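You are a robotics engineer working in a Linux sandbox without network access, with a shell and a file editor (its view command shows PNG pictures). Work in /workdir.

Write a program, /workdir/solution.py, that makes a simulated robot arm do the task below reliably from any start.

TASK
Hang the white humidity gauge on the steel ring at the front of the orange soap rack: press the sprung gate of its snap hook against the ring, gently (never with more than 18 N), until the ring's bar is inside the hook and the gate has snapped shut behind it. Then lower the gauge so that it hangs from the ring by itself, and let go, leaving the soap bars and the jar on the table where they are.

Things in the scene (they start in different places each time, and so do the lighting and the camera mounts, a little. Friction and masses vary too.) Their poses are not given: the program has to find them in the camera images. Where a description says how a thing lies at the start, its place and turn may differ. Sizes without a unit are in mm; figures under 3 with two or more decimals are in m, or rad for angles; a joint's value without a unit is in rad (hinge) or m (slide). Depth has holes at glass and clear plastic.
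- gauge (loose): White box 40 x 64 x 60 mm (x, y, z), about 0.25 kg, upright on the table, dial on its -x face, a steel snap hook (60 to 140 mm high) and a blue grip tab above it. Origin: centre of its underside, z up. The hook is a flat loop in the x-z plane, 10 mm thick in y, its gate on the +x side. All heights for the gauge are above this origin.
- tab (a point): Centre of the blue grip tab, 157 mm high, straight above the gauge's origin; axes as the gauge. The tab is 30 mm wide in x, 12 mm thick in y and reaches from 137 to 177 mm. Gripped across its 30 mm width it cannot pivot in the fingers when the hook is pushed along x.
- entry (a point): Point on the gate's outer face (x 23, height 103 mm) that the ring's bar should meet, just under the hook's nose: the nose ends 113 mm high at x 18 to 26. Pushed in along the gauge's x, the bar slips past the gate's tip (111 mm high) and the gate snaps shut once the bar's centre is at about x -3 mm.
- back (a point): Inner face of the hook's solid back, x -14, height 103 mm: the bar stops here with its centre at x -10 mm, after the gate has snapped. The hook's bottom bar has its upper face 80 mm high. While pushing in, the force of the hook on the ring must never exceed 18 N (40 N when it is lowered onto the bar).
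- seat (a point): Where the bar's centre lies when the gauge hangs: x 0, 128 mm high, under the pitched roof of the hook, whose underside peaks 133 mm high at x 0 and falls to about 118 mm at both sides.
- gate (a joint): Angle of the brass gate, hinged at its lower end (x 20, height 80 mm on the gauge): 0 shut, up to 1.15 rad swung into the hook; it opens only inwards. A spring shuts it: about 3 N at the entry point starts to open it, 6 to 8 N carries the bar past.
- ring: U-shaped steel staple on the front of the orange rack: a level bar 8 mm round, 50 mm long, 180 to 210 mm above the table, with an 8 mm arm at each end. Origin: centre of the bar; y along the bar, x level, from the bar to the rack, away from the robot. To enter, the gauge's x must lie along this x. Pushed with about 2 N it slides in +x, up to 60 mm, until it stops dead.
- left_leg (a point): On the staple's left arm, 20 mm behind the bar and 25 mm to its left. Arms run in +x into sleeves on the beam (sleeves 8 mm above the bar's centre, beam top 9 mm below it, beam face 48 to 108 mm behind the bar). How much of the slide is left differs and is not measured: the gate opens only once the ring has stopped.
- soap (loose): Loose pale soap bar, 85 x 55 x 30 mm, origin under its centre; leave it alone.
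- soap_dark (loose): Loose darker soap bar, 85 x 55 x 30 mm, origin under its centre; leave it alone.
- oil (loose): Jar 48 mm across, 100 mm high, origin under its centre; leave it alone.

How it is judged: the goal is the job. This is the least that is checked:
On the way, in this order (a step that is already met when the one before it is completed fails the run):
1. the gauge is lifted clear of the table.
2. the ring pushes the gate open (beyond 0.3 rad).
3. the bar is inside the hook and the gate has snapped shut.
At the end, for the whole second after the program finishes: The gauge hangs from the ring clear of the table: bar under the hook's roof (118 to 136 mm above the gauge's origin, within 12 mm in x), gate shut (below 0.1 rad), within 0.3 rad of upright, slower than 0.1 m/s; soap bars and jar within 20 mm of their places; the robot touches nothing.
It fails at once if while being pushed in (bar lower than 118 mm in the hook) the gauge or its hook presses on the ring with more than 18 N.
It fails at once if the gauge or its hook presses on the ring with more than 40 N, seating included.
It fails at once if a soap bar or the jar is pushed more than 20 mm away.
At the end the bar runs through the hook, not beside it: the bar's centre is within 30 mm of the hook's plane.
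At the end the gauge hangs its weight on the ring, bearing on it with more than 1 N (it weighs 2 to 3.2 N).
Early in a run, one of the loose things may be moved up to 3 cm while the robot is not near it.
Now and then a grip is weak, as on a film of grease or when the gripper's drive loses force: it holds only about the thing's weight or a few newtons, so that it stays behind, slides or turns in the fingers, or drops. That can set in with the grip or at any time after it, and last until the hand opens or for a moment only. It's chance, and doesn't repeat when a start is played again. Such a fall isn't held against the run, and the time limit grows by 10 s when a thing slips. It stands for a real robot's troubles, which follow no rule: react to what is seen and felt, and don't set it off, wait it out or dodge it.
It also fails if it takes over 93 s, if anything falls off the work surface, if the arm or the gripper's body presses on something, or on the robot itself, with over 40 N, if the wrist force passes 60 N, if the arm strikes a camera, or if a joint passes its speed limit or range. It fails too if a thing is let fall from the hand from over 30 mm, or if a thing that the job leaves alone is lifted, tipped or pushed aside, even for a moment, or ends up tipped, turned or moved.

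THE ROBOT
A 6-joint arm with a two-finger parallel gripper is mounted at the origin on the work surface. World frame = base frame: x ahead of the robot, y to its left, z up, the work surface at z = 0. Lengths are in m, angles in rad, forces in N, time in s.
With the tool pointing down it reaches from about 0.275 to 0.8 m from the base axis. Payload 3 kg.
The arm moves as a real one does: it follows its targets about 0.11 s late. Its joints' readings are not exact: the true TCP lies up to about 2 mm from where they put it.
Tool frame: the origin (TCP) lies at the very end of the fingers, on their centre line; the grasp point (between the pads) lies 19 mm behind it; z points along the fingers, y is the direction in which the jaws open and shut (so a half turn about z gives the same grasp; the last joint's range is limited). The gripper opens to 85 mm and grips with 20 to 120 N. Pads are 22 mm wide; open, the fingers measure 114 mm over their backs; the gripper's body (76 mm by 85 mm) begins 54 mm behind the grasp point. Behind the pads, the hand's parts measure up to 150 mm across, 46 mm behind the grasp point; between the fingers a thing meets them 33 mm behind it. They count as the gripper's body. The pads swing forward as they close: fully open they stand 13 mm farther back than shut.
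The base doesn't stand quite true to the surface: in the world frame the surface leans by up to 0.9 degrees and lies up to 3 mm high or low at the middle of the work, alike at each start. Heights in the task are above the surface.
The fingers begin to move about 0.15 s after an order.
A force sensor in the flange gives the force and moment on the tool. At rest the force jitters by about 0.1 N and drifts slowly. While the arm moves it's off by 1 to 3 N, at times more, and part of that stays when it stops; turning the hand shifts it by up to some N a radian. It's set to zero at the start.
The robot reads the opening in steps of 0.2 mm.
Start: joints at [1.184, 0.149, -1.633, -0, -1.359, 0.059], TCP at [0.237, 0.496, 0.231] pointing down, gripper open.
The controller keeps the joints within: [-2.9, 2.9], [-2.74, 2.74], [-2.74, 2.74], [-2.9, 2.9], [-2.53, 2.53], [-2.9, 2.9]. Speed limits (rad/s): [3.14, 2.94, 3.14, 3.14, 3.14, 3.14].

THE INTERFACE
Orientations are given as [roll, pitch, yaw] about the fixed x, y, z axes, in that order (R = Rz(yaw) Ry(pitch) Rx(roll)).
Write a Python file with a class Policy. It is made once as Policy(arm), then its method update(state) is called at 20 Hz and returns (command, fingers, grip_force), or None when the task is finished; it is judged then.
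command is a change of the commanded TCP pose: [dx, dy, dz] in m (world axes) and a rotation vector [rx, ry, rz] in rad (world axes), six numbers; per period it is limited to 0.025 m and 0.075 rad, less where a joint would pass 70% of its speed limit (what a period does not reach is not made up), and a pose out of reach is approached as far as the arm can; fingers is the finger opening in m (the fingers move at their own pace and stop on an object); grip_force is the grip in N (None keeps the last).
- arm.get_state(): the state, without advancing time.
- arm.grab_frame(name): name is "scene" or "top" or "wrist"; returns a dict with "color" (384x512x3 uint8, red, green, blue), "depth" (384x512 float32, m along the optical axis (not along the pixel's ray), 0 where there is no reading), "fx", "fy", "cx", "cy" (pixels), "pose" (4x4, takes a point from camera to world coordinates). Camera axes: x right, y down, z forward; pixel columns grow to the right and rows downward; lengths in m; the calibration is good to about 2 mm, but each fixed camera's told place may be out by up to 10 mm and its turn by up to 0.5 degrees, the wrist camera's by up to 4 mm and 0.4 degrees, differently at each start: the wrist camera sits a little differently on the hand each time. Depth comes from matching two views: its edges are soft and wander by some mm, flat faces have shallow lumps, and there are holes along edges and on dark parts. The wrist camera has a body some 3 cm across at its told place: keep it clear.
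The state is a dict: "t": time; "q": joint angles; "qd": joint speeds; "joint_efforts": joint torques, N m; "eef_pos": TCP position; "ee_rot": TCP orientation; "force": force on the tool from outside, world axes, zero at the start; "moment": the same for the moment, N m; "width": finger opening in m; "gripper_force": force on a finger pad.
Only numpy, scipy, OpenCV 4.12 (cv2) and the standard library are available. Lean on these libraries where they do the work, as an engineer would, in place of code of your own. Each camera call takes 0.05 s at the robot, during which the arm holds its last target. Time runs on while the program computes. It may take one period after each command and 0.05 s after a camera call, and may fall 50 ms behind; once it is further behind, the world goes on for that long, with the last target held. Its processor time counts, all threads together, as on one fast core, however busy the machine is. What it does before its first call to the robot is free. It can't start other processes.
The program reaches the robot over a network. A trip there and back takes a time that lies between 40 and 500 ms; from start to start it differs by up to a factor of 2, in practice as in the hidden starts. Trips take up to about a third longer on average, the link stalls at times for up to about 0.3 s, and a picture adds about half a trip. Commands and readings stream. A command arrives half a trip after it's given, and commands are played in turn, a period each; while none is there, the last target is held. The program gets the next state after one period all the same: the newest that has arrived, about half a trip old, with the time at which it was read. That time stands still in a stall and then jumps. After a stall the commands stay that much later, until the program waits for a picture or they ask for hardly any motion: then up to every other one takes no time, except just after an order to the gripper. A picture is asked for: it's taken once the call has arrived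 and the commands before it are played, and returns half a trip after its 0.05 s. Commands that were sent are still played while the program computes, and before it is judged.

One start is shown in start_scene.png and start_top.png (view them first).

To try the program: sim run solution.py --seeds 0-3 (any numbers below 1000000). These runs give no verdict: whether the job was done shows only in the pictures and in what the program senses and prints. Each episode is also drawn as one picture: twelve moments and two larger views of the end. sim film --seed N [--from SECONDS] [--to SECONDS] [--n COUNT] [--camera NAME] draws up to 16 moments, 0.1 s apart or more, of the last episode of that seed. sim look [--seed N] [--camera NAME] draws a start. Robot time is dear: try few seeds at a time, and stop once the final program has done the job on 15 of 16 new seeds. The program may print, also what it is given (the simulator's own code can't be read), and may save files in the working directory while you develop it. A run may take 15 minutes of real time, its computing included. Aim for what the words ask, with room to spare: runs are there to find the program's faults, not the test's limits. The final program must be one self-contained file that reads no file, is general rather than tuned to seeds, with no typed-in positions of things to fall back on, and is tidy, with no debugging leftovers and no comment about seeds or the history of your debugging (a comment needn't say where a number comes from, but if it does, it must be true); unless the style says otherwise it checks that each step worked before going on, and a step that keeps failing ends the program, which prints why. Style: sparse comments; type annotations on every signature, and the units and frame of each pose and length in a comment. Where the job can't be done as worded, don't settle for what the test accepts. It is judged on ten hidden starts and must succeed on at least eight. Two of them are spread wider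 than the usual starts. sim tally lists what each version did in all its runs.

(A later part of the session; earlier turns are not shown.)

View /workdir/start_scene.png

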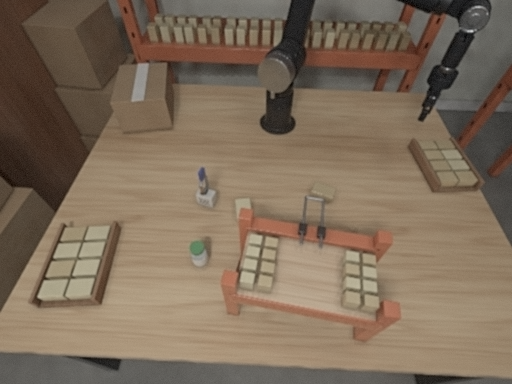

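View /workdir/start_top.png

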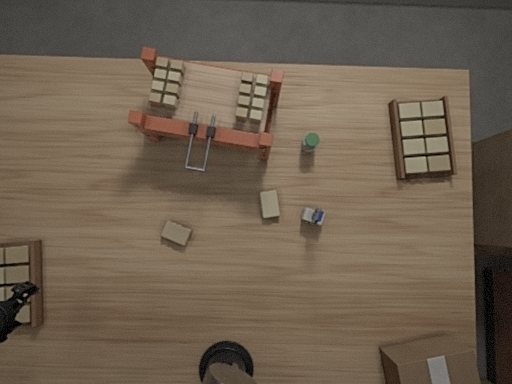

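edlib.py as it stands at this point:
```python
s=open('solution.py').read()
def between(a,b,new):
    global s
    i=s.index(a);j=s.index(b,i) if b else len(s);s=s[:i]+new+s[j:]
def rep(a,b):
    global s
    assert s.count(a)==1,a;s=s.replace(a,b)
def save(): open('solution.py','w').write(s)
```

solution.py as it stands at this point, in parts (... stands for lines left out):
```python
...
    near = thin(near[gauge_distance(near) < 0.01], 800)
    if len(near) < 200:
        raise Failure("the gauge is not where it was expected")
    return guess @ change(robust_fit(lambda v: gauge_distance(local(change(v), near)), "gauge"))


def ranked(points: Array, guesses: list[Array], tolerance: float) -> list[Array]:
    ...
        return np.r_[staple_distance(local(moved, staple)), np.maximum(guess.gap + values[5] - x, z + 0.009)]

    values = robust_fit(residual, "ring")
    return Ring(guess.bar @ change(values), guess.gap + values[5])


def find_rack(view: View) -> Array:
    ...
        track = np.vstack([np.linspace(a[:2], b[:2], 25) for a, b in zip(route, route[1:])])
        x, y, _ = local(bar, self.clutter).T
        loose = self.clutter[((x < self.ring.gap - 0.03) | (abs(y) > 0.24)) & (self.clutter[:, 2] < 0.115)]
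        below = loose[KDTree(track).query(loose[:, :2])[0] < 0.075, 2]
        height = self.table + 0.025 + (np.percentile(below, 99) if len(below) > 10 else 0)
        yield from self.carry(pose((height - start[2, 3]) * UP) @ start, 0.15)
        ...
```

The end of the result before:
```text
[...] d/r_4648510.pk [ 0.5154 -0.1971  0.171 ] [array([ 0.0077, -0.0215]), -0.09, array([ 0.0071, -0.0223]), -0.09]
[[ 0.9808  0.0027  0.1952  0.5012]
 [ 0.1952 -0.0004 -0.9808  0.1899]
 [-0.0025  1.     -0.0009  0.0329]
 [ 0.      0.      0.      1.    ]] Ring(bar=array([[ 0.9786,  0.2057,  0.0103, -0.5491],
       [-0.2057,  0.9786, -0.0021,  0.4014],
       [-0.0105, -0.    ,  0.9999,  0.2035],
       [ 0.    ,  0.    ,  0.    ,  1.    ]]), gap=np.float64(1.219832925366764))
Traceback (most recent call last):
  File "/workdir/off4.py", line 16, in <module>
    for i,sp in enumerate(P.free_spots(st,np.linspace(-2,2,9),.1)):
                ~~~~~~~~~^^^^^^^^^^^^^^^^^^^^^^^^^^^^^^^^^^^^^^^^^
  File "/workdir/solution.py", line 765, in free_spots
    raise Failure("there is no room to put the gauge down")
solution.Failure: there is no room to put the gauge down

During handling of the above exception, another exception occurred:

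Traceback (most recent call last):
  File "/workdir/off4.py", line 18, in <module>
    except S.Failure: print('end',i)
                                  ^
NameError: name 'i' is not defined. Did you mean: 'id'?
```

```bash
cd /workdir; cat > ed.py <<'E'
from edlib import *
rep('''    return Ring(guess.bar @ change(values), guess.gap + values[5])
''','''    ring = Ring(guess.bar @ change(values), guess.gap + values[5])
    x, y, _ = local(change(values), staple).T
    bar_seen = np.sum((abs(x) < 0.005) & (abs(y) < 0.019)) > 15
    if not bar_seen or abs(values).max() > 0.02 or not -0.006 < ring.gap - STOP_GAP < SLIDE + 0.006:
        raise Failure("the ring's bar cannot be made out")
    return ring
''')
rep('''    return guess @ change(robust_fit(lambda v: gauge_distance(local(change(v), near)), "gauge"))
''','''    values = robust_fit(lambda trial: gauge_distance(local(change(trial), near)), "gauge")
    if abs(values[:3]).max() > 0.025:
        raise Failure("the gauge is not where it was expected")
    return guess @ change(values)
''')
rep("query(loose[:, :2])[0] < 0.075","query(loose[:, :2])[0] < 0.085")
save()
E
python3 ed.py; cat -n solution.py | sed -n '1,420p'
```

```bash
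cd /workdir; sleep 1; cat -n solution.py | sed -n '421,$p'
```

```text
     1	"""Hang the humidity gauge on the soap rack's ring.
     2	
     3	Lengths are in m, angles in rad, forces in N, times in s. A pose is a 4x4 matrix that
     4	takes points from a thing's own frame to the world frame, unless noted otherwise.
     5	"""
     6	from collections.abc import Callable, Generator, Iterator
     7	from contextlib import suppress
     8	from dataclasses import dataclass
     9	from itertools import product
    10	from typing import Any
    11	
    12	import cv2
    13	import numpy as np
    14	from scipy import ndimage
    15	from scipy.optimize import least_squares
    16	from scipy.spatial import KDTree
    17	from scipy.spatial.transform import Rotation, Slerp
    18	
    19	Array = np.ndarray
    20	Steps = Generator[Array, None, Any]  # yields one arm command per period
    21	
    22	PERIOD = 0.05  # s
    23	UP = np.array([0.0, 0.0, 1.0])
    24	ATTEMPTS = 6
    25	
    26	# Boxes: centre x, y, z and half sizes x, y, z (m), pitch (rad).
    27	GAUGE_BOXES = np.array([  # gauge frame
    28	    [0.000, 0, 0.0300, 0.020, 0.032, 0.0300, 0],  # body
    29	    [0.000, 0, 0.0660, 0.011, 0.006, 0.0060, 0],  # neck
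    30	    [0.000, 0, 0.0760, 0.022, 0.005, 0.0040, 0],  # bottom bar
    31	    [-0.018, 0, 0.1000, 0.004, 0.005, 0.0260, 0],  # back
    32	    [0.020, 0, 0.0955, 0.003, 0.004, 0.0155, 0],  # gate
    33	    [0.022, 0, 0.1190, 0.004, 0.005, 0.0060, 0],  # nose
    34	    [0.012, 0, 0.1300, 0.015, 0.005, 0.0035, 0.55],  # roof, gate side
    35	    [-0.010, 0, 0.1315, 0.013, 0.005, 0.0035, -0.55],  # roof, back side
    36	    [0.000, 0, 0.1570, 0.015, 0.006, 0.0200, 0],  # tab
    37	])
    38	HAND_BOXES = np.array([  # tool frame, fingers at OPENING
    39	    [0.00, 0.000, -0.022, 0.012, 0.041, 0.022, 0],  # fingers
    40	    [0.00, 0.000, -0.075, 0.019, 0.068, 0.033, 0],  # knuckles
    41	    [0.00, 0.000, -0.125, 0.039, 0.043, 0.052, 0],  # body
    42	    [0.00, 0.000, -0.250, 0.055, 0.055, 0.075, 0],  # wrist
    43	    [0.07, 0.016, -0.150, 0.022, 0.022, 0.025, 0],  # camera
    44	])
    45	WRIST_LENGTH = 0.32  # m, along tool z from the wrist's centre to the TCP
    46	
    47	# Gauge frame, m.
    48	BODY_HEIGHT = 0.030
    49	TAB_HEIGHT = 0.157
    50	TAB_TOP = 0.177
    51	GRIP_HEIGHT = 0.142  # of the fingertips
    52	# The bar's centre on its way through the hook: (x, z) in the gauge frame, m.
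    53	CLEAR = (0.038, 0.1045)
    54	AT_GATE = (0.028, 0.1045)
    55	UNDER_NOSE = (0.019, 0.1045)
    56	PAST_NOSE = (0.010, 0.1050)
    57	SNAPPED = (-0.0055, 0.1080)
    58	SEAT = (0.0, 0.1280)
    59	
    60	STOP_GAP = 0.048  # m, ring frame x from the bar to the beam's face at the end of the slide
    61	SLIDE = 0.060  # m, ring frame x
    62	STANDOFF = 0.065  # m, ring frame, in front of the bar: gauge and hand pass the rack here
    63	LOOK_HEIGHT = 0.30  # m, world z of the TCP, above the rack's posts
    64	HOVER = 0.045  # m above the table, clear of the soap bars
    65	OPENING = 0.054  # m between the pads around the tab
    66	FIRM_GRIP, LIGHT_GRIP, STRONG_GRIP = 70.0, 25.0, 90.0  # N
    67	PUSH_LIMIT = 12.0  # N
    68	
    69	
    70	class Failure(Exception):
    71	    """A step did not work."""
    72	
    73	
    74	def pose(position: Any = (0, 0, 0), angles: Any = (0, 0, 0)) -> Array:
    75	    """Pose from a position (m) and roll, pitch, yaw (rad), both in the parent frame."""
    76	    matrix = np.eye(4)
    77	    matrix[:3, :3] = Rotation.from_euler("xyz", angles).as_matrix()
    78	    matrix[:3, 3] = position
    79	    return matrix
    80	
    81	
    82	def apply(matrix: Array, points: Any) -> Array:
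    83	    return np.asarray(points) @ matrix[:3, :3].T + matrix[:3, 3]
    84	
    85	
    86	def local(matrix: Array, points: Any) -> Array:
    87	    """World points (m) in the frame whose pose is given."""
    88	    return (np.asarray(points) - matrix[:3, 3]) @ matrix[:3, :3]
    89	
    90	
    91	def heading(matrix: Array) -> float:
    92	    return float(np.arctan2(matrix[1, 0], matrix[0, 0]))
    93	
    94	
    95	def wrap(angle: float) -> float:
    96	    return (angle + np.pi) % (2 * np.pi) - np.pi
    97	
    98	
    99	def hand(side: int) -> Array:
   100	    """Tool pose in the gauge frame: jaws along x, camera on the +y (1) or -y (-1) side."""
   101	    return pose(angles=(np.pi, 0, side * np.pi / 2))
   102	
   103	
   104	def tilt_and_twist(tool: Array) -> Array:
   105	    """Tool orientation as a lean (rotation vector x, y, world) after a yaw counted from its bearing; rad."""
   106	    lean = Rotation.align_vectors([tool[:3, 2]], [-UP])[0]
   107	    yaw = heading(lean.inv().as_matrix() @ tool[:3, :3])
   108	    bearing = np.arctan2(tool[1, 3], tool[0, 3])
   109	    return np.r_[lean.as_rotvec()[:2], bearing + wrap(yaw - bearing)]
   110	
   111	
   112	def largest(mask: Array) -> Array:
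   113	    labels, count = ndimage.label(mask, np.ones((3, 3)))
   114	    return labels == 1 + np.argmax(np.bincount(labels.ravel())[1:]) if count else mask
   115	
   116	
   117	def rectangle(points: Array) -> tuple[Array, float, float]:
   118	    """Centre (m, world xy), short side (m) and long side's yaw (rad) of the points' footprint."""
   119	    centre, size, degrees = cv2.minAreaRect(points[:, :2].astype(np.float32))
   120	    angle = np.radians(degrees) + (size[1] > size[0]) * np.pi / 2
   121	    return np.array(centre), min(size), wrap(2 * angle) / 2
   122	
   123	
   124	def thin(points: Array, count: int) -> Array:
   125	    return points[::max(1, len(points) // count)]
   126	
   127	
   128	class View:
   129	    """One picture as world points (m), with per-pixel masks."""
   130	
   131	    def __init__(self, frame: dict[str, Any]) -> None:
   132	        depth = frame["depth"]
   133	        row, col = np.indices(depth.shape)
   134	        rays = np.stack([(col - frame["cx"]) / frame["fx"], (row - frame["cy"]) / frame["fy"],
   135	                         np.ones(depth.shape)], axis=-1)
   136	        self.camera = frame["pose"]
   137	        self.points = apply(self.camera, rays * depth[..., None])
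   138	        self.valid = depth > 0
   139	        step = cv2.morphologyEx(cv2.medianBlur(depth, 3), cv2.MORPH_GRADIENT, np.ones((3, 3)))
   140	        self.sharp = self.valid & (step < 0.008)
   141	        red, green, blue = cv2.split(cv2.blur(frame["color"].astype(np.float32), (3, 3)))
   142	        self.blueness = (2 * blue - red - green) / (2 * blue + red + green + 120)
   143	
   144	    def hide_hand(self, tool: Array, span: float) -> None:
   145	        """Mask out the hand at TCP pose tool, except for a held thing span (m) wide between the pads."""
   146	        x, y, z = np.moveaxis(local(tool, self.points), -1, 0)
   147	        gripped = (abs(y) < span / 2 - 0.004) & (z > -0.045)
   148	        hidden = self.valid & (z < 0.004) & (abs(x) < 0.05) & (abs(y) < 0.085) & ~gripped
   149	        hidden = ndimage.binary_dilation(hidden, iterations=2)
   150	        self.valid &= ~hidden
   151	        self.sharp &= ~hidden
   152	
   153	
   154	def box_distance(points: Array, boxes: Array) -> Array:
   155	    """Signed distance (m) from points to the nearest box, both in the same frame."""
   156	    x, y, z = (points[:, None] - boxes[:, :3]).transpose(2, 0, 1)
   157	    cos, sin = np.cos(boxes[:, 6]), np.sin(boxes[:, 6])
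   158	    excess = abs(np.stack([cos * x - sin * z, y, sin * x + cos * z])) - boxes[:, 3:6].T[:, None]
   159	    return (np.linalg.norm(np.maximum(excess, 0), axis=0) + np.minimum(excess.max(0), 0)).min(1)
   160	
   161	
   162	def gauge_distance(points: Array) -> Array:
   163	    """Signed distance (m) to the gauge of points in its frame."""
   164	    return box_distance(points, GAUGE_BOXES)
   165	
   166	
   167	def staple_distance(points: Array) -> Array:
   168	    """Signed distance (m) to the staple of points in the ring frame."""
   169	    x, y, z = points[..., 0], abs(points[..., 1]) - 0.025, points[..., 2]
   170	    bar, arm = np.hypot(x, np.maximum(y, 0)), np.hypot(np.minimum(x, 0), y)
   171	    return np.hypot(np.minimum(bar, arm), z) - 0.004
   172	
   173	
   174	def robust_fit(residual: Callable[[Array], Array], name: str) -> Array:
   175	    """Six parameters that bring most residuals (m) near zero."""
   176	    values = np.zeros(6)
   177	    for scale in (0.004, 0.001):
   178	        fit = least_squares(residual, values, loss="cauchy", f_scale=scale, max_nfev=15, ftol=1e-3)
   179	        values = fit.x
   180	    if np.mean(abs(fit.fun) < 0.002) < 0.75:
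   181	        raise Failure(f"what is seen does not match the {name}")
   182	    return values
   183	
   184	
   185	def fit_gauge(points: Array, guess: Array) -> Array:
   186	    """The gauge's pose from world points (m) around a guessed pose."""
   187	    def change(values: Array) -> Array:
   188	        return pose(values[:3] + 0.1 * UP, 10 * values[3:]) @ pose(-0.1 * UP)
   189	
   190	    near = local(guess, thin(points, 4000))
   191	    near = thin(near[gauge_distance(near) < 0.01], 800)
   192	    if len(near) < 200:
   193	        raise Failure("the gauge is not where it was expected")
   194	    values = robust_fit(lambda trial: gauge_distance(local(change(trial), near)), "gauge")
   195	    if abs(values[:3]).max() > 0.025:
   196	        raise Failure("the gauge is not where it was expected")
   197	    return guess @ change(values)
   198	
   199	
   200	def ranked(points: Array, guesses: list[Array], tolerance: float) -> list[Array]:
   201	    """Gauge poses, first those with the most world points within tolerance (m) of the surface."""
   202	    sample = thin(points, 300)
   203	    return sorted(guesses, key=lambda guess: -np.sum(abs(gauge_distance(local(guess, sample))) < tolerance))
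   204	
   205	
   206	def points_around(points: Array, gauge: Array) -> Array:
   207	    """Those world points (m) that lie off the table and near a gauge pose."""
   208	    inside = np.all(abs(local(gauge, points) - 0.09 * UP) < (0.04, 0.05, 0.105), axis=-1)
   209	    return points[inside & (points[:, 2] > 0.014)]
   210	
   211	
   212	def face_gate(view: View, gauge: Array) -> Array:
   213	    """The gauge's pose, given a half turn if the hook's outline matches better that way."""
   214	    hook = local(gauge, view.points[view.valid])
   215	    hook = hook[(hook[:, 2] > 0.085) & (hook[:, 2] < 0.13) & np.all(abs(hook[:, :2]) < (0.03, 0.007), axis=1)]
   216	    if len(hook) < 100:
   217	        raise Failure("the hook cannot be seen")
   218	    flip = pose(angles=(0, 0, np.pi))
   219	    misfit = [np.clip(gauge_distance(p), 0, 0.003).mean() for p in (hook, apply(flip, hook))]
   220	    return gauge if misfit[0] <= misfit[1] else gauge @ flip
   221	
   222	
   223	def gate_is_shut(view: View, gauge: Array) -> bool:
   224	    x, y, z = local(gauge, view.points[view.valid]).T
   225	    return np.sum((x > 0.016) & (x < 0.025) & (abs(y) < 0.007) & (z > 0.092) & (z < 0.106)) > 25
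   226	
   227	
   228	def find_tab(view: View, least: float = 0.09, where: Array | bool = True) -> Array:
   229	    """World points (m) of the tab: the bluest patch within reach, if it has the least blueness."""
   230	    x, y, z = np.moveaxis(view.points, -1, 0)
   231	    within = view.valid & where & (z > 0.008) & (z < 0.28) & (x > 0.15) & (np.hypot(x, y) < 0.85)
   232	    blueness = np.where(within, view.blueness, -1)
   233	    if blueness.max() < least:
   234	        raise Failure("the gauge's blue tab cannot be seen")
   235	    labels, _ = ndimage.label(blueness > 0.45 * blueness.max(), np.ones((3, 3)))
   236	    peak = np.unravel_index(blueness.argmax(), blueness.shape)
   237	    tab = view.points[labels == labels[peak]]
   238	    return tab[np.linalg.norm(tab - np.median(tab, axis=0), axis=1) < 0.04]
   239	
   240	
   241	def find_standing_tab(view: View) -> Array:
   242	    """Rough position (m, world) of the tab in a far picture, where its shape says more than its colour."""
   243	    z = view.points[..., 2]
   244	    labels, _ = ndimage.label(ndimage.binary_closing(view.valid & (z > 0.125)))
   245	    slim = (np.bincount(labels.ravel())[labels] < 300) & (z > 0.14) & (z < 0.205)
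   246	    with suppress(Failure):
   247	        return np.median(find_tab(view, 0.02, slim), axis=0)
   248	    return np.median(find_tab(view, 0.05), axis=0)
   249	
   250	
   251	def find_gauge(view: View) -> Array:
   252	    """The gauge's pose, standing, hanging or fallen, up to a half turn about its z."""
   253	    tab = find_tab(view)
   254	    top = np.percentile(tab[:, 2], 85)
   255	    if top > TAB_TOP - 0.012:
   256	        cap = view.points[view.sharp & (abs(view.points[..., 2] - top) < 0.003)]
   257	        cap = cap[KDTree(thin(tab, 200)).query(cap)[0] < 0.006]
   258	        centre, _, yaw = rectangle(np.vstack([cap, tab[tab[:, 2] >= top]]))
   259	        guess = pose((*centre, top - TAB_TOP), (0, 0, yaw))
   260	        with suppress(Failure):
   261	            return fit_gauge(points_around(view.points[view.sharp], guess), guess)
   262	    centre = tab.mean(axis=0) - 0.008 * UP
   263	    points = view.points[view.sharp & (view.points[..., 2] > 0.014) & (view.points[..., 2] < max(0.085, top))]
   264	    points = points[np.linalg.norm(points - centre, axis=1) < 0.175]
   265	    lean = np.arccos(np.clip((centre[2] - 0.025) / (TAB_HEIGHT - 0.02), -1, 0.99))
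   266	    guesses = [pose(centre, (0, lean + extra, bearing)) @ pose(-TAB_HEIGHT * UP, (0, 0, spin))
   267	               for bearing, extra, spin in product(np.radians(range(0, 360, 8)), (-0.12, 0, 0.12), (0, np.pi / 2))]
   268	    fits = []
   269	    for guess in ranked(points, guesses, 0.005)[:6]:
   270	        with suppress(Failure):
   271	            fit = fit_gauge(points, guess)
   272	            if np.median(abs(box_distance(local(fit, tab), GAUGE_BOXES[-1:]))) < 0.002:
   273	                fits.append(fit)
   274	    if not fits:
   275	        raise Failure("the gauge's pose cannot be made out")
   276	    return ranked(points, fits, 0.0015)[0]
   277	
   278	
   279	def table_height(view: View, place: Array) -> float:
   280	    """World z (m) of the table around a place (m, world)."""
   281	    x, y, z = view.points[view.sharp].T
   282	    table = z[(np.hypot(x - place[0], y - place[1]) < 0.15) & (abs(z) < 0.016)]
   283	    if len(table) < 100:
   284	        raise Failure("the table cannot be seen")
   285	    return float(np.median(table))
   286	
   287	
   288	@dataclass
   289	class Ring:
   290	    bar: Array  # pose of the ring frame
   291	    gap: float  # m, ring frame x from the bar to the beam's face
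   292	
   293	    def slid_to(self, gap: float) -> "Ring":
   294	        return Ring(self.bar @ pose((self.gap - gap, 0, 0)), gap)
   295	
   296	    def outline(self) -> Array:
   297	        """World points (m) along the staple and the edges of the beam's face."""
   298	        lines = [((-0.003, -0.028, 0), (-0.003, 0.028, 0))]
   299	        lines += [((0, y, 0), (self.gap, y, 0)) for y in (-0.028, 0.028)]
   300	        lines += [((self.gap, -0.2, z), (self.gap, 0.2, z)) for z in (-0.01, -0.065)]
   301	        return apply(self.bar, np.vstack([np.linspace(a, b, 60) for a, b in lines]))
   302	
   303	
   304	def fit_ring(staple: Array, beam: Array, guess: Ring) -> Ring:
   305	    """The ring from world points (m) of the staple and of the beam's front edge."""
   306	    if min(len(staple), len(beam)) < 100:
   307	        raise Failure("the ring cannot be seen")
   308	    staple, beam = (local(guess.bar, thin(points, 600)) for points in (staple, beam))
   309	
   310	    def change(values: Array) -> Array:
   311	        return pose(values[:3], (0, 10 * values[3], 10 * values[4]))
   312	
   313	    def residual(values: Array) -> Array:
   314	        moved = change(values)
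   315	        x, _, z = local(moved, beam).T
   316	        return np.r_[staple_distance(local(moved, staple)), np.maximum(guess.gap + values[5] - x, z + 0.009)]
   317	
   318	    values = robust_fit(residual, "ring")
   319	    ring = Ring(guess.bar @ change(values), guess.gap + values[5])
   320	    x, y, _ = local(change(values), staple).T
   321	    bar_seen = np.sum((abs(x) < 0.005) & (abs(y) < 0.019)) > 15
   322	    if not bar_seen or abs(values).max() > 0.02 or not -0.006 < ring.gap - STOP_GAP < SLIDE + 0.006:
   323	        raise Failure("the ring's bar cannot be made out")
   324	    return ring
   325	
   326	
   327	def find_rack(view: View) -> Array:
   328	    """Rough pose of the middle of the rack's front, on the table, x into the rack."""
   329	    x, _, z = np.moveaxis(view.points, -1, 0)
   330	    raised = ndimage.binary_closing(view.valid & (z > 0.13) & (z < 0.28) & (x > 0.3))
   331	    rack = largest(ndimage.binary_opening(raised, iterations=3)) & view.valid
   332	    if rack.sum() < 2000:
   333	        raise Failure("the rack cannot be seen")
   334	    centre, depth, along = rectangle(view.points[rack])
   335	    return pose((*centre, 0), (0, 0, along % np.pi - np.pi / 2)) @ pose((-depth / 2, 0, 0))
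   336	
   337	
   338	def find_ring(view: View, front: Array) -> Ring:
   339	    """The ring, as the thin thing that juts out from the rack's rough front pose."""
   340	    x, y, z = np.moveaxis(local(front, view.points), -1, 0)
   341	    near = view.valid & (abs(y) < 0.09) & (z > 0.12) & (z < 0.23) & (x < 0.06) & (x > -0.15)
   342	    solid = cv2.morphologyEx(ndimage.binary_closing(near).astype(np.uint8), cv2.MORPH_OPEN, np.ones((27, 27)))
   343	    rack = largest(solid > 0) & near & view.sharp
   344	    if not rack.any():
   345	        raise Failure("the rack's beam cannot be seen")
   346	    face = np.percentile(x[rack], 10)
   347	    staple = largest(near & (x < face - 0.012) & (z > 0.165)) & view.sharp
   348	    if not staple.any():
   349	        raise Failure("the ring cannot be seen")
   350	    tip = np.percentile(x[staple], 2) + 0.002
   351	    centre = (tip, np.percentile(y[staple], (5, 95)).mean(), np.median(z[staple]) - 0.003)
   352	    return fit_ring(view.points[staple], view.points[rack & (x < face + 0.025)], Ring(front @ pose(centre), face - tip))
   353	
   354	
   355	def track_ring(view: View, ring: Ring, gauge: Array) -> Ring:
   356	    """The ring, wherever it now is along its slide, leaving out the gauge at the given pose."""
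   357	    points = view.points[view.sharp]
   358	    x, y, z = local(ring.bar, points).T
   359	    beam = (abs(y) > 0.038) & (abs(y) < 0.1) & (abs(z + 0.03) < 0.028) & (abs(x - ring.gap - 0.008) < 0.016)
   360	    steel = points[(abs(y) < 0.035) & (abs(z) < 0.008) & (x > -0.07) & (x < ring.gap - 0.005)]
   361	    steel = steel[gauge_distance(local(gauge, steel)) > 0.003]
   362	    slides = [ring.slid_to(gap) for gap in np.arange(STOP_GAP, STOP_GAP + SLIDE + 0.004, 0.003)]
   363	    sample = thin(steel, 500)
   364	    ring = max(slides, key=lambda r: np.sum(staple_distance(local(r.bar, sample)) < 0.003))
   365	    return fit_ring(steel[staple_distance(local(ring.bar, steel)) < 0.005], points[beam], ring)
   366	
   367	
   368	def find_clutter(view: View, tab: Array) -> Array:
   369	    """World points (m, z above the table) of all that stands on the table but the gauge at tab."""
   370	    points = view.points[ndimage.binary_erosion(view.valid)]
   371	    points = points[(abs(points[:, 0] - 0.5) < 0.3) & (abs(points[:, 1]) < 0.55)]
   372	    table = thin(points[abs(points[:, 2] - np.median(points[:, 2])) < 0.015], 2000)
   373	    plane = np.linalg.lstsq(np.c_[table[:, :2], np.ones(len(table))], table[:, 2], rcond=None)[0]
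   374	    points[:, 2] -= points[:, :2] @ plane[:2] + plane[2]
   375	    apart = np.linalg.norm(points[:, :2] - tab[:2], axis=1) > 0.065
   376	    return points[apart & (points[:, 2] > 0.018) & (points[:, 2] < 0.28)]
   377	
   378	
   379	def find_obstacles(view: View, gauge: Array) -> Array:
   380	    """World points (m) of everything above the table but the gauge at the given pose."""
   381	    points = thin(view.points[view.sharp & (view.points[..., 2] > 0.02)], 6000)
   382	    return points[gauge_distance(local(gauge, points)) > 0.012]
   383	
   384	
   385	def is_hooked(bar: Array) -> bool:
   386	    """Whether the bar's centre (m, gauge frame) lies inside the hook."""
   387	    return -0.013 < bar[0] < 0.012 and abs(bar[1]) < 0.025 and 0.09 < bar[2] < 0.135
   388	
   389	
   390	def is_upright(gauge: Array, tolerance: float = 0.1) -> bool:
   391	    return gauge[2, 2] > np.cos(tolerance)
   392	
   393	
   394	def reachable(tool: Array) -> bool:
   395	    """Whether a TCP pose keeps the wrist within reach, off its limits and away from its straight pose."""
   396	    wrist = apply(tool, -WRIST_LENGTH * UP)[:2]
   397	    radius = np.linalg.norm(wrist)
   398	    outward = tool[:2, 2] @ wrist / radius
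   399	    twist = wrap(tilt_and_twist(tool)[2] - np.arctan2(wrist[1], wrist[0]))
   400	    return 0.27 < radius < 0.8 and -0.83 < outward < 0.6 and tool[2, 2] < -0.4 and abs(twist) < 2.5
   401	
   402	
   403	@dataclass
   404	class Grasp:
   405	    tool: Array  # TCP pose
   406	    span: float  # m between the pads when they hold
   407	    purpose: str  # "hang", "stand" (upright in the open) or "lay" (where it can be stood up from)
   408	
   409	    @property
   410	    def opening(self) -> float:
   411	        """Finger opening (m) for the approach."""
   412	        return OPENING if self.span < 0.035 else 0.085
   413	
   414	    def clearance(self, obstacles: Array) -> float:
   415	        """Room (m) between the approaching hand and world points (m), ignoring three strays."""
   416	        boxes = HAND_BOXES.copy()
   417	        boxes[:2, 4] += (self.opening - OPENING) * np.array([0.5, 0.25])
   418	        above = self.tool @ pose(-0.045 * UP)
   419	        path = (self.tool, self.tool @ pose(-0.02 * UP), above, pose(0.04 * UP) @ above, pose(0.08 * UP) @ above)
   420	        distances = np.min([box_distance(local(tool, obstacles), boxes) for tool in path], axis=0)
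```

```text
   421	        return float(np.sort(distances)[3])
   422	
   423	
   424	def slanted_grasps(gauge: Array, purpose: str, height: float, leans: tuple[float, ...]) -> list[Grasp]:
   425	    """Reachable grasps at a height (m, gauge frame), the hand leaning (rad) off the gauge's z."""
   426	    spans = (0.030, 0.012) if height == TAB_HEIGHT else (0.040, 0.064)
   427	    grasps = []
   428	    for axis, lean, sign, side in product((0, 1), leans, (-1, 1), (-1, 1)):
   429	        tool = gauge @ pose(height * UP, (sign * lean, 0, axis * np.pi / 2)) @ pose(-0.007 * UP) @ hand(side)
   430	        if abs(tool[2, 1]) < 0.45 and tool[2, 2] < -0.65 and reachable(tool):
   431	            grasps.append(Grasp(tool, spans[axis], purpose))
   432	    return grasps
   433	
   434	
   435	def plan_grasp(gauge: Array, obstacles: Array) -> Grasp:
   436	    """The most useful grasp on the gauge at a pose that clears the obstacles (m, world)."""
   437	    for side in (-1, 1):
   438	        grasp = Grasp(gauge @ pose(GRIP_HEIGHT * UP) @ hand(side), 0.030, "hang")
   439	        if is_upright(gauge) and reachable(grasp.tool) and grasp.clearance(obstacles) > 0.004:
   440	            return grasp
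   441	    obstacles = obstacles[np.unique(np.round(obstacles / 0.01), axis=0, return_index=True)[1]]
   442	
   443	    def merit(grasp: Grasp) -> float:
   444	        return min(grasp.clearance(obstacles), 0.015) - 0.003 * grasp.tool[2, 2] - 0.008 * (grasp.purpose == "lay")
   445	
   446	    grasps = slanted_grasps(gauge, "stand", TAB_HEIGHT, (0, 0.45, 0.8))
   447	    if not is_upright(gauge, 1.1):
   448	        grasps += slanted_grasps(gauge, "lay", BODY_HEIGHT, (1.1, 1.3, 1.57))
   449	        grasps += slanted_grasps(gauge, "lay", TAB_HEIGHT, (1.3, 1.57, 1.9))
   450	    best = max(grasps, key=merit, default=None)
   451	    if best is None or best.clearance(obstacles) < -0.002:
   452	        raise Failure("the hand cannot get at the gauge")
   453	    return best
   454	
   455	
   456	class Policy:
   457	    def __init__(self, arm: Any) -> None:
   458	        self.arm = arm
   459	        self.state = arm.get_state()
   460	        self.target = self.tool()  # commanded TCP pose
   461	        self.opening = 0.085  # m
   462	        self.grip = FIRM_GRIP  # N
   463	        self.mount = np.eye(4)  # wrist camera's pose in the tool frame
   464	        self.held = np.eye(4)  # gauge's pose in the tool frame
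   465	        self.span = 0.0  # m, width of the part that is gripped
   466	        self.ring = Ring(np.eye(4), STOP_GAP)
   467	        self.clutter = np.empty((0, 3))  # m, world xy and height above the table
   468	        self.obstacles = np.empty((0, 3))  # m, world, seen around the gauge
   469	        self.placed: Array | None = None  # gauge's pose, if the hand has just set it down
   470	        self.table = 0.0  # m, world z of the table where the gauge last stood
   471	        self.steps = self.job()
   472	
   473	    def update(self, state: dict[str, Any]) -> tuple[Array, float, float] | None:
   474	        self.state = state
   475	        try:
   476	            command = next(self.steps)
   477	        except StopIteration:
   478	            return None
   479	        except Failure as failure:
   480	            print(f"Giving up: {failure}.")
   481	            return None
   482	        return command, self.opening, self.grip
   483	
   484	    def tool(self) -> Array:
   485	        return pose(self.state["eef_pos"], self.state["ee_rot"])
   486	
   487	    def in_hand(self) -> bool:
   488	        return self.opening == 0 and self.state["width"] > 0.007
   489	
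   490	    def grip_is_sound(self) -> bool:
   491	        """Whether the pads lie flat on the part they were meant for and squeeze it."""
   492	        return abs(self.state["width"] + 0.001 - self.span) < 0.004 and self.state["gripper_force"] > 0.4 * self.grip
   493	
   494	    def wait(self, seconds: float) -> Steps:
   495	        for _ in range(round(seconds / PERIOD)):
   496	            yield np.zeros(6)
   497	
   498	    def move(self, goal: Array, speed: float = 0.35, stop: Callable[[], bool] = lambda: False) -> Steps:
   499	        """Take the TCP straight to a pose at speed (m/s); returns False if stopped early."""
   500	        start, shift = self.target[:3, 3].copy(), goal[:3, 3] - self.target[:3, 3]
   501	        first = tilt_and_twist(self.target)
   502	        turn = tilt_and_twist(goal) - first
   503	        ramp = min(0.4, 0.1 + 1.5 * speed)
   504	        count = int((max(np.linalg.norm(shift) / speed, np.linalg.norm(turn) / 1.1) + ramp) / PERIOD) + 1
   505	        ticks = np.arange(count) + 0.5
   506	        shares = np.minimum(np.minimum(ticks, count - ticks), ramp / PERIOD)
   507	        for done in np.cumsum(shares) / shares.sum():
   508	            if stop():
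   509	                return False
   510	            lean_x, lean_y, yaw = first + done * turn
   511	            before, self.target = self.target, pose(start + done * shift, (np.pi, 0, yaw))
   512	            self.target[:3, :3] = Rotation.from_rotvec((lean_x, lean_y, 0)).as_matrix() @ self.target[:3, :3]
   513	            yield np.r_[self.target[:3, 3] - before[:3, 3],
   514	                        Rotation.from_matrix(self.target[:3, :3] @ before[:3, :3].T).as_rotvec()]
   515	        return True
   516	
   517	    def rise(self, height: float) -> Steps:
   518	        """Raise the TCP to at least a height (m, world z)."""
   519	        if height > self.target[2, 3]:
   520	            yield from self.move(pose((height - self.target[2, 3]) * UP) @ self.target, 0.3)
   521	
   522	    def look(self) -> Generator[Array, None, View]:
   523	        """A wrist picture with the arm at rest; the state is fresh afterwards too."""
   524	        yield from self.wait(0.25)
   525	        view = View(self.arm.grab_frame("wrist"))
   526	        yield from self.wait(PERIOD)
   527	        tool = view.camera @ np.linalg.inv(self.mount)
   528	        view.hide_hand(tool, self.state["width"] if self.in_hand() else 0.0)
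   529	        if np.linalg.norm(apply(tool, -0.1 * UP) - apply(self.target, -0.1 * UP)) > 0.006:
   530	            self.target = tool  # the controller has cut a move short
   531	        return view
   532	
   533	    def fingers(self, opening: float) -> Steps:
   534	        """Order an opening (m) and wait until the fingers have moved and come to rest."""
   535	        self.opening = opening
   536	        widths = [self.state["width"]]
   537	        for _ in range(round(2.5 / PERIOD)):
   538	            yield np.zeros(6)
   539	            widths.append(self.state["width"])
   540	            arrived = abs(widths[-1] - opening) < 0.002 or (opening < widths[-1] and self.state["gripper_force"] > 15)
   541	            if arrived and np.ptp(widths[-4:]) < 0.0005:
   542	                return
   543	
   544	    def survey(self) -> Generator[Array, None, Array]:
   545	        """Find the ring and the clutter; returns the tab's rough position (m, world)."""
   546	        self.mount = np.linalg.inv(self.tool()) @ self.arm.grab_frame("wrist")["pose"]
   547	        top = View(self.arm.grab_frame("top"))
   548	        front = find_rack(top)
   549	        tab = find_standing_tab(top)
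   550	        self.clutter = find_clutter(top, tab)
   551	        yield from self.rise(LOOK_HEIGHT)
   552	        problem = None
   553	        for offset in (0.0, 0.025, -0.025):
   554	            yield from self.move(front @ pose((-0.05, offset, LOOK_HEIGHT)) @ hand(-1), 0.45)
   555	            try:
   556	                self.ring = find_ring((yield from self.look()), front)
   557	                return tab
   558	            except Failure as failure:
   559	                problem = failure
   560	        raise problem
   561	
   562	    def search(self) -> Generator[Array, None, Array]:
   563	        """The tab's rough position (m, world), from any camera, with the arm drawn aside if need be."""
   564	        yield from self.rise(LOOK_HEIGHT)
   565	        with suppress(Failure):
   566	            return np.median(find_tab((yield from self.look())), axis=0)
   567	        for aside in (False, True):
   568	            if aside:
   569	                yield from self.move(pose(angles=(0, 0, 0.6)) @ self.target)
   570	            for camera in ("top", "scene"):
   571	                with suppress(Failure):
   572	                    return np.median(find_tab(View(self.arm.grab_frame(camera)), 0.075), axis=0)
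   573	        raise Failure("no camera sees the gauge")
   574	
   575	    def overview(self, tab: Array) -> Generator[Array, None, Array]:
   576	        """The gauge's rough pose and its surroundings, seen from high above its tab (m, world)."""
   577	        self.opening = OPENING
   578	        yield from self.move(pose((tab[0], tab[1] - 0.01, LOOK_HEIGHT)) @ hand(-1))
   579	        view = yield from self.look()
   580	        gauge = find_gauge(view)
   581	        self.obstacles = find_obstacles(view, gauge)
   582	        if np.linalg.norm(tab[:2] - self.ring.bar[:2, 3]) < 0.05:
   583	            with suppress(Failure):
   584	                self.ring = track_ring(view, self.ring, gauge)
   585	        return gauge
   586	
   587	    def locate(self, gauge: Array) -> Generator[Array, None, tuple[Array, Array]]:
   588	        """The gauge's exact pose and the obstacles around it (m, world), from its rough pose."""
   589	        self.opening = OPENING
   590	        obstacles = np.vstack([self.obstacles, self.ring.outline()])
   591	        close = pose((*apply(gauge, 0.1 * UP)[:2], 0.27)) @ hand(-1)
   592	        if is_upright(gauge):
   593	            beside = obstacles[np.linalg.norm(obstacles[:, :2] - gauge[:2, 3], axis=1) < 0.1]
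   594	            height = np.clip(beside[:, 2].max(initial=0) + 0.02 - gauge[2, 3], 0.21, 0.28)
   595	            across = 0.4 * height - 0.064
   596	            views = (gauge @ pose((-0.01 * side, across * side, height)) @ hand(side) for side in (-1, 1))
   597	            close = next(filter(reachable, views), close)
   598	        yield from self.rise(close[2, 3] - 0.005)
   599	        yield from self.move(close, 0.25)
   600	        view = yield from self.look()
   601	        gauge = find_gauge(view)
   602	        if is_upright(gauge):
   603	            gauge = face_gate(view, gauge)
   604	        self.table = table_height(view, gauge[:3, 3])
   605	        distance = np.linalg.norm(self.clutter[:, :2] - gauge[:2, 3], axis=1)
   606	        beyond = self.clutter[(distance > 0.14) & (distance < 0.4) & (self.clutter[:, 2] > 0.06)]
   607	        return gauge, np.vstack([obstacles, find_obstacles(view, gauge), beyond])
   608	
   609	    def carry(self, gauge: Array, speed: float) -> Steps:
   610	        """Take the held gauge to a pose at speed (m/s)."""
   611	        if not (yield from self.move(gauge @ np.linalg.inv(self.held), speed, lambda: not self.grip_is_sound())):
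   612	            raise Failure("the grip gave way")
   613	
   614	    def check_grip(self) -> Generator[Array, None, tuple[View, Array, float]]:
   615	        """Measure the gauge in the hand: the picture, its pose, and how far (m) the hook has shifted."""
   616	        view = yield from self.look()
   617	        if not self.in_hand():
   618	            raise Failure("the gauge is not in the hand")
   619	        tool = view.camera @ np.linalg.inv(self.mount)
   620	        expected = tool @ self.held
   621	        points = points_around(view.points[view.sharp], expected)
   622	        points = points[staple_distance(local(self.ring.bar, points)) > 0.004]
   623	        guesses = [pose(-slide * UP) @ expected for slide in np.arange(0, 0.036, 0.004)]
   624	        gauge = fit_gauge(points, ranked(points, guesses, 0.003)[0])
   625	        self.held = np.linalg.inv(tool) @ gauge
   626	        hook = AT_GATE[1] * UP
   627	        return view, gauge, float(np.linalg.norm(apply(gauge, hook) - apply(expected, hook)))
   628	
   629	    def take(self, gauge: Array, grasp: Grasp) -> Steps:
   630	        """Close the fingers on the gauge at a pose."""
   631	        self.opening = grasp.opening
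   632	        above = grasp.tool @ pose(-0.045 * UP)
   633	        if np.linalg.norm(tilt_and_twist(above) - tilt_and_twist(self.target)) > 0.3 or self.target[2, 3] > 0.225:
   634	            yield from self.move(pose((max(self.target[2, 3], 0.26) - above[2, 3]) * UP) @ above, 0.25)
   635	        yield from self.move(above, 0.25)
   636	        rest = self.state["force"].copy()
   637	        if not (yield from self.move(grasp.tool, 0.09, lambda: np.linalg.norm(self.state["force"] - rest) > 10)):
   638	            yield from self.move(above, 0.1)
   639	            raise Failure("the hand touched something on its way to the gauge")
   640	        self.held, self.span = np.linalg.inv(grasp.tool) @ gauge, grasp.span
   641	        self.grip = FIRM_GRIP if is_upright(gauge) or grasp.span > 0.035 else STRONG_GRIP
   642	        yield from self.wait(0.1)
   643	        yield from self.fingers(0.0)
   644	        if not self.grip_is_sound():
   645	            raise Failure("the fingers have no sound grip on the gauge")
   646	
   647	    def lift(self) -> Steps:
   648	        yield from self.carry(pose(0.018 * UP) @ self.target @ self.held, 0.08)
   649	        _, gauge, _ = yield from self.check_grip()
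   650	        if gauge[2, 3] - self.table < 0.012:
   651	            raise Failure("the gauge did not come up with the hand")
   652	
   653	    def at(self, bar: tuple[float, float], gap: float | None = None) -> Array:
   654	        """Gauge pose that has the bar, slid to gap (m), at (x, z) in the gauge frame (m)."""
   655	        return self.ring.slid_to(gap or self.ring.gap).bar @ pose((-bar[0], 0, -bar[1]))
   656	
   657	    def bring(self) -> Steps:
   658	        """Carry the gauge around the rack, above the clutter, to just in front of the bar."""
   659	        bar = self.ring.bar
   660	        start = self.target @ self.held
   661	        x, y, _ = local(bar, start[:3, 3])
   662	        route = [start[:3, 3], apply(bar, (min(x, -STANDOFF), y, 0)), apply(bar, (-STANDOFF, 0, 0))]
   663	        track = np.vstack([np.linspace(a[:2], b[:2], 25) for a, b in zip(route, route[1:])])
   664	        x, y, _ = local(bar, self.clutter).T
   665	        loose = self.clutter[((x < self.ring.gap - 0.03) | (abs(y) > 0.24)) & (self.clutter[:, 2] < 0.115)]
   666	        below = loose[KDTree(track).query(loose[:, :2])[0] < 0.085, 2]
   667	        height = self.table + 0.025 + (np.percentile(below, 99) if len(below) > 10 else 0)
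   668	        yield from self.carry(pose((height - start[2, 3]) * UP) @ start, 0.15)
   669	        for point in route[1:]:
   670	            yield from self.carry(pose((*point[:2], height), (0, 0, heading(bar))), 0.18)
   671	        yield from self.carry(self.at(CLEAR), 0.12)
   672	
   673	    def observe(self) -> Generator[Array, None, tuple[Array, float, bool]]:
   674	        """The bar's centre (m, gauge frame), the hook's shift in the hand (m), whether the gate is shut."""
   675	        view, gauge, shift = yield from self.check_grip()
   676	        self.ring = track_ring(view, self.ring, gauge)
   677	        return local(gauge, self.ring.bar[:3, 3]), shift, gate_is_shut(view, gauge)
   678	
   679	    def press(self, gauge: Array, speed: float, rest: Array, limit: float = PUSH_LIMIT) -> Steps:
   680	        """Push the gauge to a pose at speed (m/s), unless the force departs from rest (world) by limit (N)."""
   681	        def trouble() -> bool:
   682	            return np.linalg.norm(self.state["force"] - rest) > limit or not self.grip_is_sound()
   683	
   684	        if not (yield from self.move(gauge @ np.linalg.inv(self.held), speed, trouble)):
   685	            reason = "the hook met too much resistance" if self.grip_is_sound() else "the grip gave way"
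   686	            back = self.tool()[:3, 3] - 0.001 * self.ring.bar[:3, 0] - self.target[:3, 3]
   687	            yield from self.move(pose(back) @ self.target, 0.08)
   688	            raise Failure(reason)
   689	
   690	    def clip_on(self) -> Steps:
   691	        """Slide the ring to its stop, then press on until the gate has snapped shut behind the bar."""
   692	        _, shift, _ = yield from self.observe()
   693	        if shift > 0.004:
   694	            raise Failure("the gauge slid in the fingers on the way")
   695	        rest = self.state["force"].copy()
   696	        yield from self.press(self.at(AT_GATE, min(self.ring.gap, STOP_GAP + 0.003)), 0.035, rest)
   697	        bar, shift, _ = yield from self.observe()
   698	        if shift > 0.003 or abs(bar[2] - AT_GATE[1]) > 0.004:
   699	            raise Failure("the gate did not meet the bar at the right height")
   700	        yield from self.press(self.at(UNDER_NOSE, STOP_GAP), 0.009, rest, 9.0)
   701	        yield from self.press(self.at(PAST_NOSE, STOP_GAP), 0.014, rest)
   702	        for extra, speed in ((0, 0.010), (0.0015, 0.003)):
   703	            yield from self.press(self.at((SNAPPED[0] - extra, SNAPPED[1] + extra), STOP_GAP), speed, rest)
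   704	            bar, _, shut = yield from self.observe()
   705	            if not is_hooked(bar):
   706	                raise Failure("the bar did not get into the hook")
   707	            if shut:
   708	                return
   709	        raise Failure("the gate did not snap shut")
   710	
   711	    def lower(self, gauge: Array, speed: float, limit: float) -> Steps:
   712	        """Lower the gauge to a pose at speed (m/s), or until something bears it up with limit (N)."""
   713	        def borne() -> bool:
   714	            return self.state["force"][2] - rest > limit
   715	
   716	        rest = self.state["force"][2]
   717	        if not (yield from self.move(gauge @ np.linalg.inv(self.held), speed, borne)):
   718	            yield from self.move(pose((self.state["eef_pos"][2] - self.target[2, 3]) * UP) @ self.target, 0.08)
   719	
   720	    def seat(self) -> Steps:
   721	        """Lower the gauge until the ring takes its weight."""
   722	        self.grip = LIGHT_GRIP
   723	        height = local(self.target @ self.held, self.ring.bar[:3, 3])[2]
   724	        if height < SEAT[1] - 0.004:
   725	            yield from self.lower(self.at((SEAT[0], SEAT[1] - 0.003)), 0.013, 4.0)
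   726	        bar, _, _ = yield from self.observe()
   727	        if not is_hooked(bar):
   728	            raise Failure("the bar has left the hook")
   729	        if bar[2] < SEAT[1] - 0.0005:
   730	            yield from self.lower(self.at((SEAT[0], SEAT[1] + 0.0015)), 0.002, 2.0)
   731	
   732	    def let_go(self) -> Steps:
   733	        yield from self.fingers(OPENING if self.span < 0.035 else 0.085)
   734	        yield from self.move(self.target @ pose(-0.06 * UP), 0.1)
   735	
   736	    def hangs(self) -> Generator[Array, None, bool]:
   737	        """Whether the gauge is seen hanging on the bar, upright, with its gate shut."""
   738	        for _ in range(3):
   739	            view = yield from self.look()
   740	            try:
   741	                gauge = find_gauge(view)
   742	                gauge = gauge @ pose(angles=(0, 0, np.pi * (gauge[:3, 0] @ self.ring.bar[:3, 0] < 0)))
   743	                self.ring = track_ring(view, self.ring, gauge)
   744	            except Failure:
   745	                return False
   746	            bar = local(gauge, self.ring.bar[:3, 3])
   747	            if not is_hooked(bar):
   748	                return False
   749	            if bar[2] > SEAT[1] - 0.008 and is_upright(gauge, 0.15) and gate_is_shut(view, gauge):
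   750	                return True
   751	            yield from self.wait(1.0)
   752	        return False
   753	
   754	    def free_spots(self, stance: Array, turns: Array, distance: float) -> Iterator[Array]:
   755	        """Clear poses for the held gauge, handiest first, at least distance (m) in front of the bar.
   756	
   757	        stance is the gauge's pose relative to a place on the table; it may be given any of the yaw turns (rad).
   758	        """
   759	        stances = [pose(angles=(0, 0, turn)) @ stance for turn in turns]
   760	        grid = np.mgrid[0.2:0.65:0.02, -0.45:0.45:0.02].reshape(2, -1).T
   761	        places = np.c_[grid, np.full(len(grid), self.table)]
   762	        clutter = KDTree(self.clutter[:, :2])
   763	        way = np.linalg.norm(places - (self.target @ self.held)[:3, 3], axis=1)
   764	        cost = way[:, None] + 0.12 * abs(turns)
   765	        for (index, turned), height in product(enumerate(stances), (BODY_HEIGHT, 0.1, TAB_TOP)):
   766	            points = places + apply(turned, height * UP)
   767	            free = (clutter.query(points[:, :2])[0] > 0.075) & (local(self.ring.bar, points)[:, 0] < -distance)
   768	            cost[~free | (np.linalg.norm(points[:, :2], axis=1) < 0.31), index] = np.inf
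   769	        for place, index in zip(*np.unravel_index(np.argsort(cost, axis=None)[:600], cost.shape)):
   770	            spot = pose(places[place]) @ stances[index]
   771	            if np.isfinite(cost[place, index]) and reachable(spot @ np.linalg.inv(self.held)):
   772	                yield spot
   773	        raise Failure("there is no room to put the gauge down")
   774	
   775	    def shift(self, gauge: Array, speed: float) -> Steps:
   776	        """Take the gauge to a pose at speed (m/s) as long as it is in the hand, however poor the grip."""
   777	        if not (yield from self.move(gauge @ np.linalg.inv(self.held), speed, lambda: not self.in_hand())):
   778	            raise Failure("the gauge fell out of the hand")
   779	
   780	    def hover(self, spot: Array) -> Steps:
   781	        """Back the gauge away from the rack, then bring it to HOVER above a pose, turning it about its body."""
   782	        gauge = self.target @ self.held
   783	        x, y, _ = local(self.ring.bar, gauge[:3, 3])
   784	        if abs(y) < 0.08 and x > -0.045 and is_upright(gauge, 0.5):
   785	            gauge = pose(0.004 * UP - (x + 0.045) * self.ring.bar[:3, 0]) @ gauge
   786	            yield from self.shift(gauge, 0.06)
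   787	        body = apply(spot, BODY_HEIGHT * UP) + HOVER * UP
   788	        gauge = pose(max(0, body[2] - apply(gauge, BODY_HEIGHT * UP)[2]) * UP) @ gauge
   789	        yield from self.shift(gauge, 0.1)
   790	        if abs(y) > 0.08 and x > -STANDOFF:
   791	            yield from self.shift(pose(-(x + STANDOFF) * self.ring.bar[:3, 0]) @ gauge, 0.15)
   792	        turn = Slerp([0, 1], Rotation.from_matrix([gauge[:3, :3], spot[:3, :3]]))
   793	        for share in (1,) if is_upright(gauge, 0.5) else (0, 0.5, 1):
   794	            yield from self.shift(pose(body, turn(share).as_euler("xyz")) @ pose(-BODY_HEIGHT * UP), 0.15)
   795	
   796	    def set_down(self, spot: Array) -> Steps:
   797	        """Lower the held gauge to a pose on the table, the last part by feel."""
   798	        if (self.target @ self.held)[2, 3] > spot[2, 3] + 0.012:
   799	            yield from self.shift(pose(0.012 * UP) @ spot, 0.06)
   800	        if is_upright(spot):
   801	            self.grip = LIGHT_GRIP
   802	        yield from self.lower(pose(0.001 * UP) @ spot, 0.012, 5.0)
   803	        self.placed = spot
   804	
   805	    def stand_up(self) -> Steps:
   806	        """Stand the held gauge upright in the open."""
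   807	        gauge = self.target @ self.held
   808	        yaw = heading(Rotation.align_vectors([UP], [gauge[:3, 2]])[0].as_matrix() @ gauge[:3, :3])
   809	        distance = 0.095 if is_upright(gauge, 0.5) else 0.13
   810	        spot = next(self.free_spots(pose(angles=(0, 0, yaw)), np.linspace(-1.2, 1.2, 5), distance))
   811	        yield from self.hover(spot)
   812	        with suppress(Failure):
   813	            view, _, _ = yield from self.check_grip()
   814	            self.table = spot[2, 3] = table_height(view, spot[:3, 3])
   815	        yield from self.set_down(spot)
   816	
   817	    def lay_out(self) -> Steps:
   818	        """Lay the held, fallen gauge in the open, where a slanted hand can take its tab."""
   819	        def can_be_stood_up(spot: Array) -> bool:
   820	            return any(grasp.clearance(tall) > 0.025 for grasp in slanted_grasps(spot, "stand", TAB_HEIGHT, (0.8,)))
   821	
   822	        tall = np.vstack([thin(self.clutter[self.clutter[:, 2] > 0.06], 500), self.ring.outline()])
   823	        stance = self.target @ self.held
   824	        stance[:3, 3] = (0, 0, stance[2, 3] - self.table)
   825	        spot = next(filter(can_be_stood_up, self.free_spots(stance, np.linspace(-2, 2, 9), 0.1)))
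   826	        yield from self.hover(spot)
   827	        with suppress(Failure):
   828	            spot[2, 3] += table_height((yield from self.look()), spot[:3, 3]) - self.table
   829	        yield from self.set_down(spot)
   830	
   831	    def recover(self) -> Steps:
   832	        """Empty the hand after a failed step, leaving the gauge on the ring or on the table."""
   833	        with suppress(Failure):
   834	            yield from self.observe()
   835	        gauge = self.target @ self.held
   836	        try:
   837	            if self.in_hand() and is_hooked(local(gauge, self.ring.bar[:3, 3])):
   838	                yield from self.seat()
   839	            elif self.in_hand() and apply(gauge, BODY_HEIGHT * UP)[2] > self.table + 0.045:
   840	                yield from self.stand_up()
   841	            elif self.in_hand() and is_upright(gauge):
   842	                yield from self.set_down(pose((self.table - gauge[2, 3]) * UP) @ gauge)
   843	        except Failure as failure:
   844	            if self.in_hand():
   845	                raise
   846	            print(f"While recovering: {failure}.")
   847	        yield from self.let_go()
   848	
   849	    def attempt(self, tab: Array | None) -> Steps:
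   850	        """One go at the job, from the tab's rough position (m, world) if that is known."""
   851	        gauge, self.placed = self.placed, None
   852	        if gauge is None:
   853	            gauge = yield from self.overview((yield from self.search()) if tab is None else tab)
   854	        gauge, obstacles = yield from self.locate(gauge)
   855	        if is_hooked(local(gauge, self.ring.bar[:3, 3])):
   856	            return
   857	        grasp = plan_grasp(gauge, obstacles)
   858	        yield from self.take(gauge, grasp)
   859	        if grasp.purpose == "hang":
   860	            yield from self.lift()
   861	            yield from self.bring()
   862	            yield from self.clip_on()
   863	            yield from self.seat()
   864	        else:
   865	            print(f"The gauge is fallen or hemmed in: moving it to {grasp.purpose} it in the open.")
   866	            yield from self.stand_up() if grasp.purpose == "stand" else self.lay_out()
   867	        yield from self.let_go()
   868	
   869	    def job(self) -> Steps:
   870	        tab = yield from self.survey()
   871	        problem = "it was not seen hanging"
   872	        for _ in range(ATTEMPTS):
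   873	            try:
   874	                yield from self.attempt(tab)
   875	            except Failure as failure:
   876	                problem = str(failure)
   877	                print(f"At {self.state['t']:.0f} s: {problem}.")
   878	                if self.opening == 0:
   879	                    yield from self.recover()
   880	            if self.placed is None and (yield from self.hangs()):
   881	                print("The gauge hangs on the ring.")
   882	                return
   883	            tab = None
   884	        raise Failure(f"the gauge is not on the ring after {ATTEMPTS} attempts; last problem: {problem}")
```

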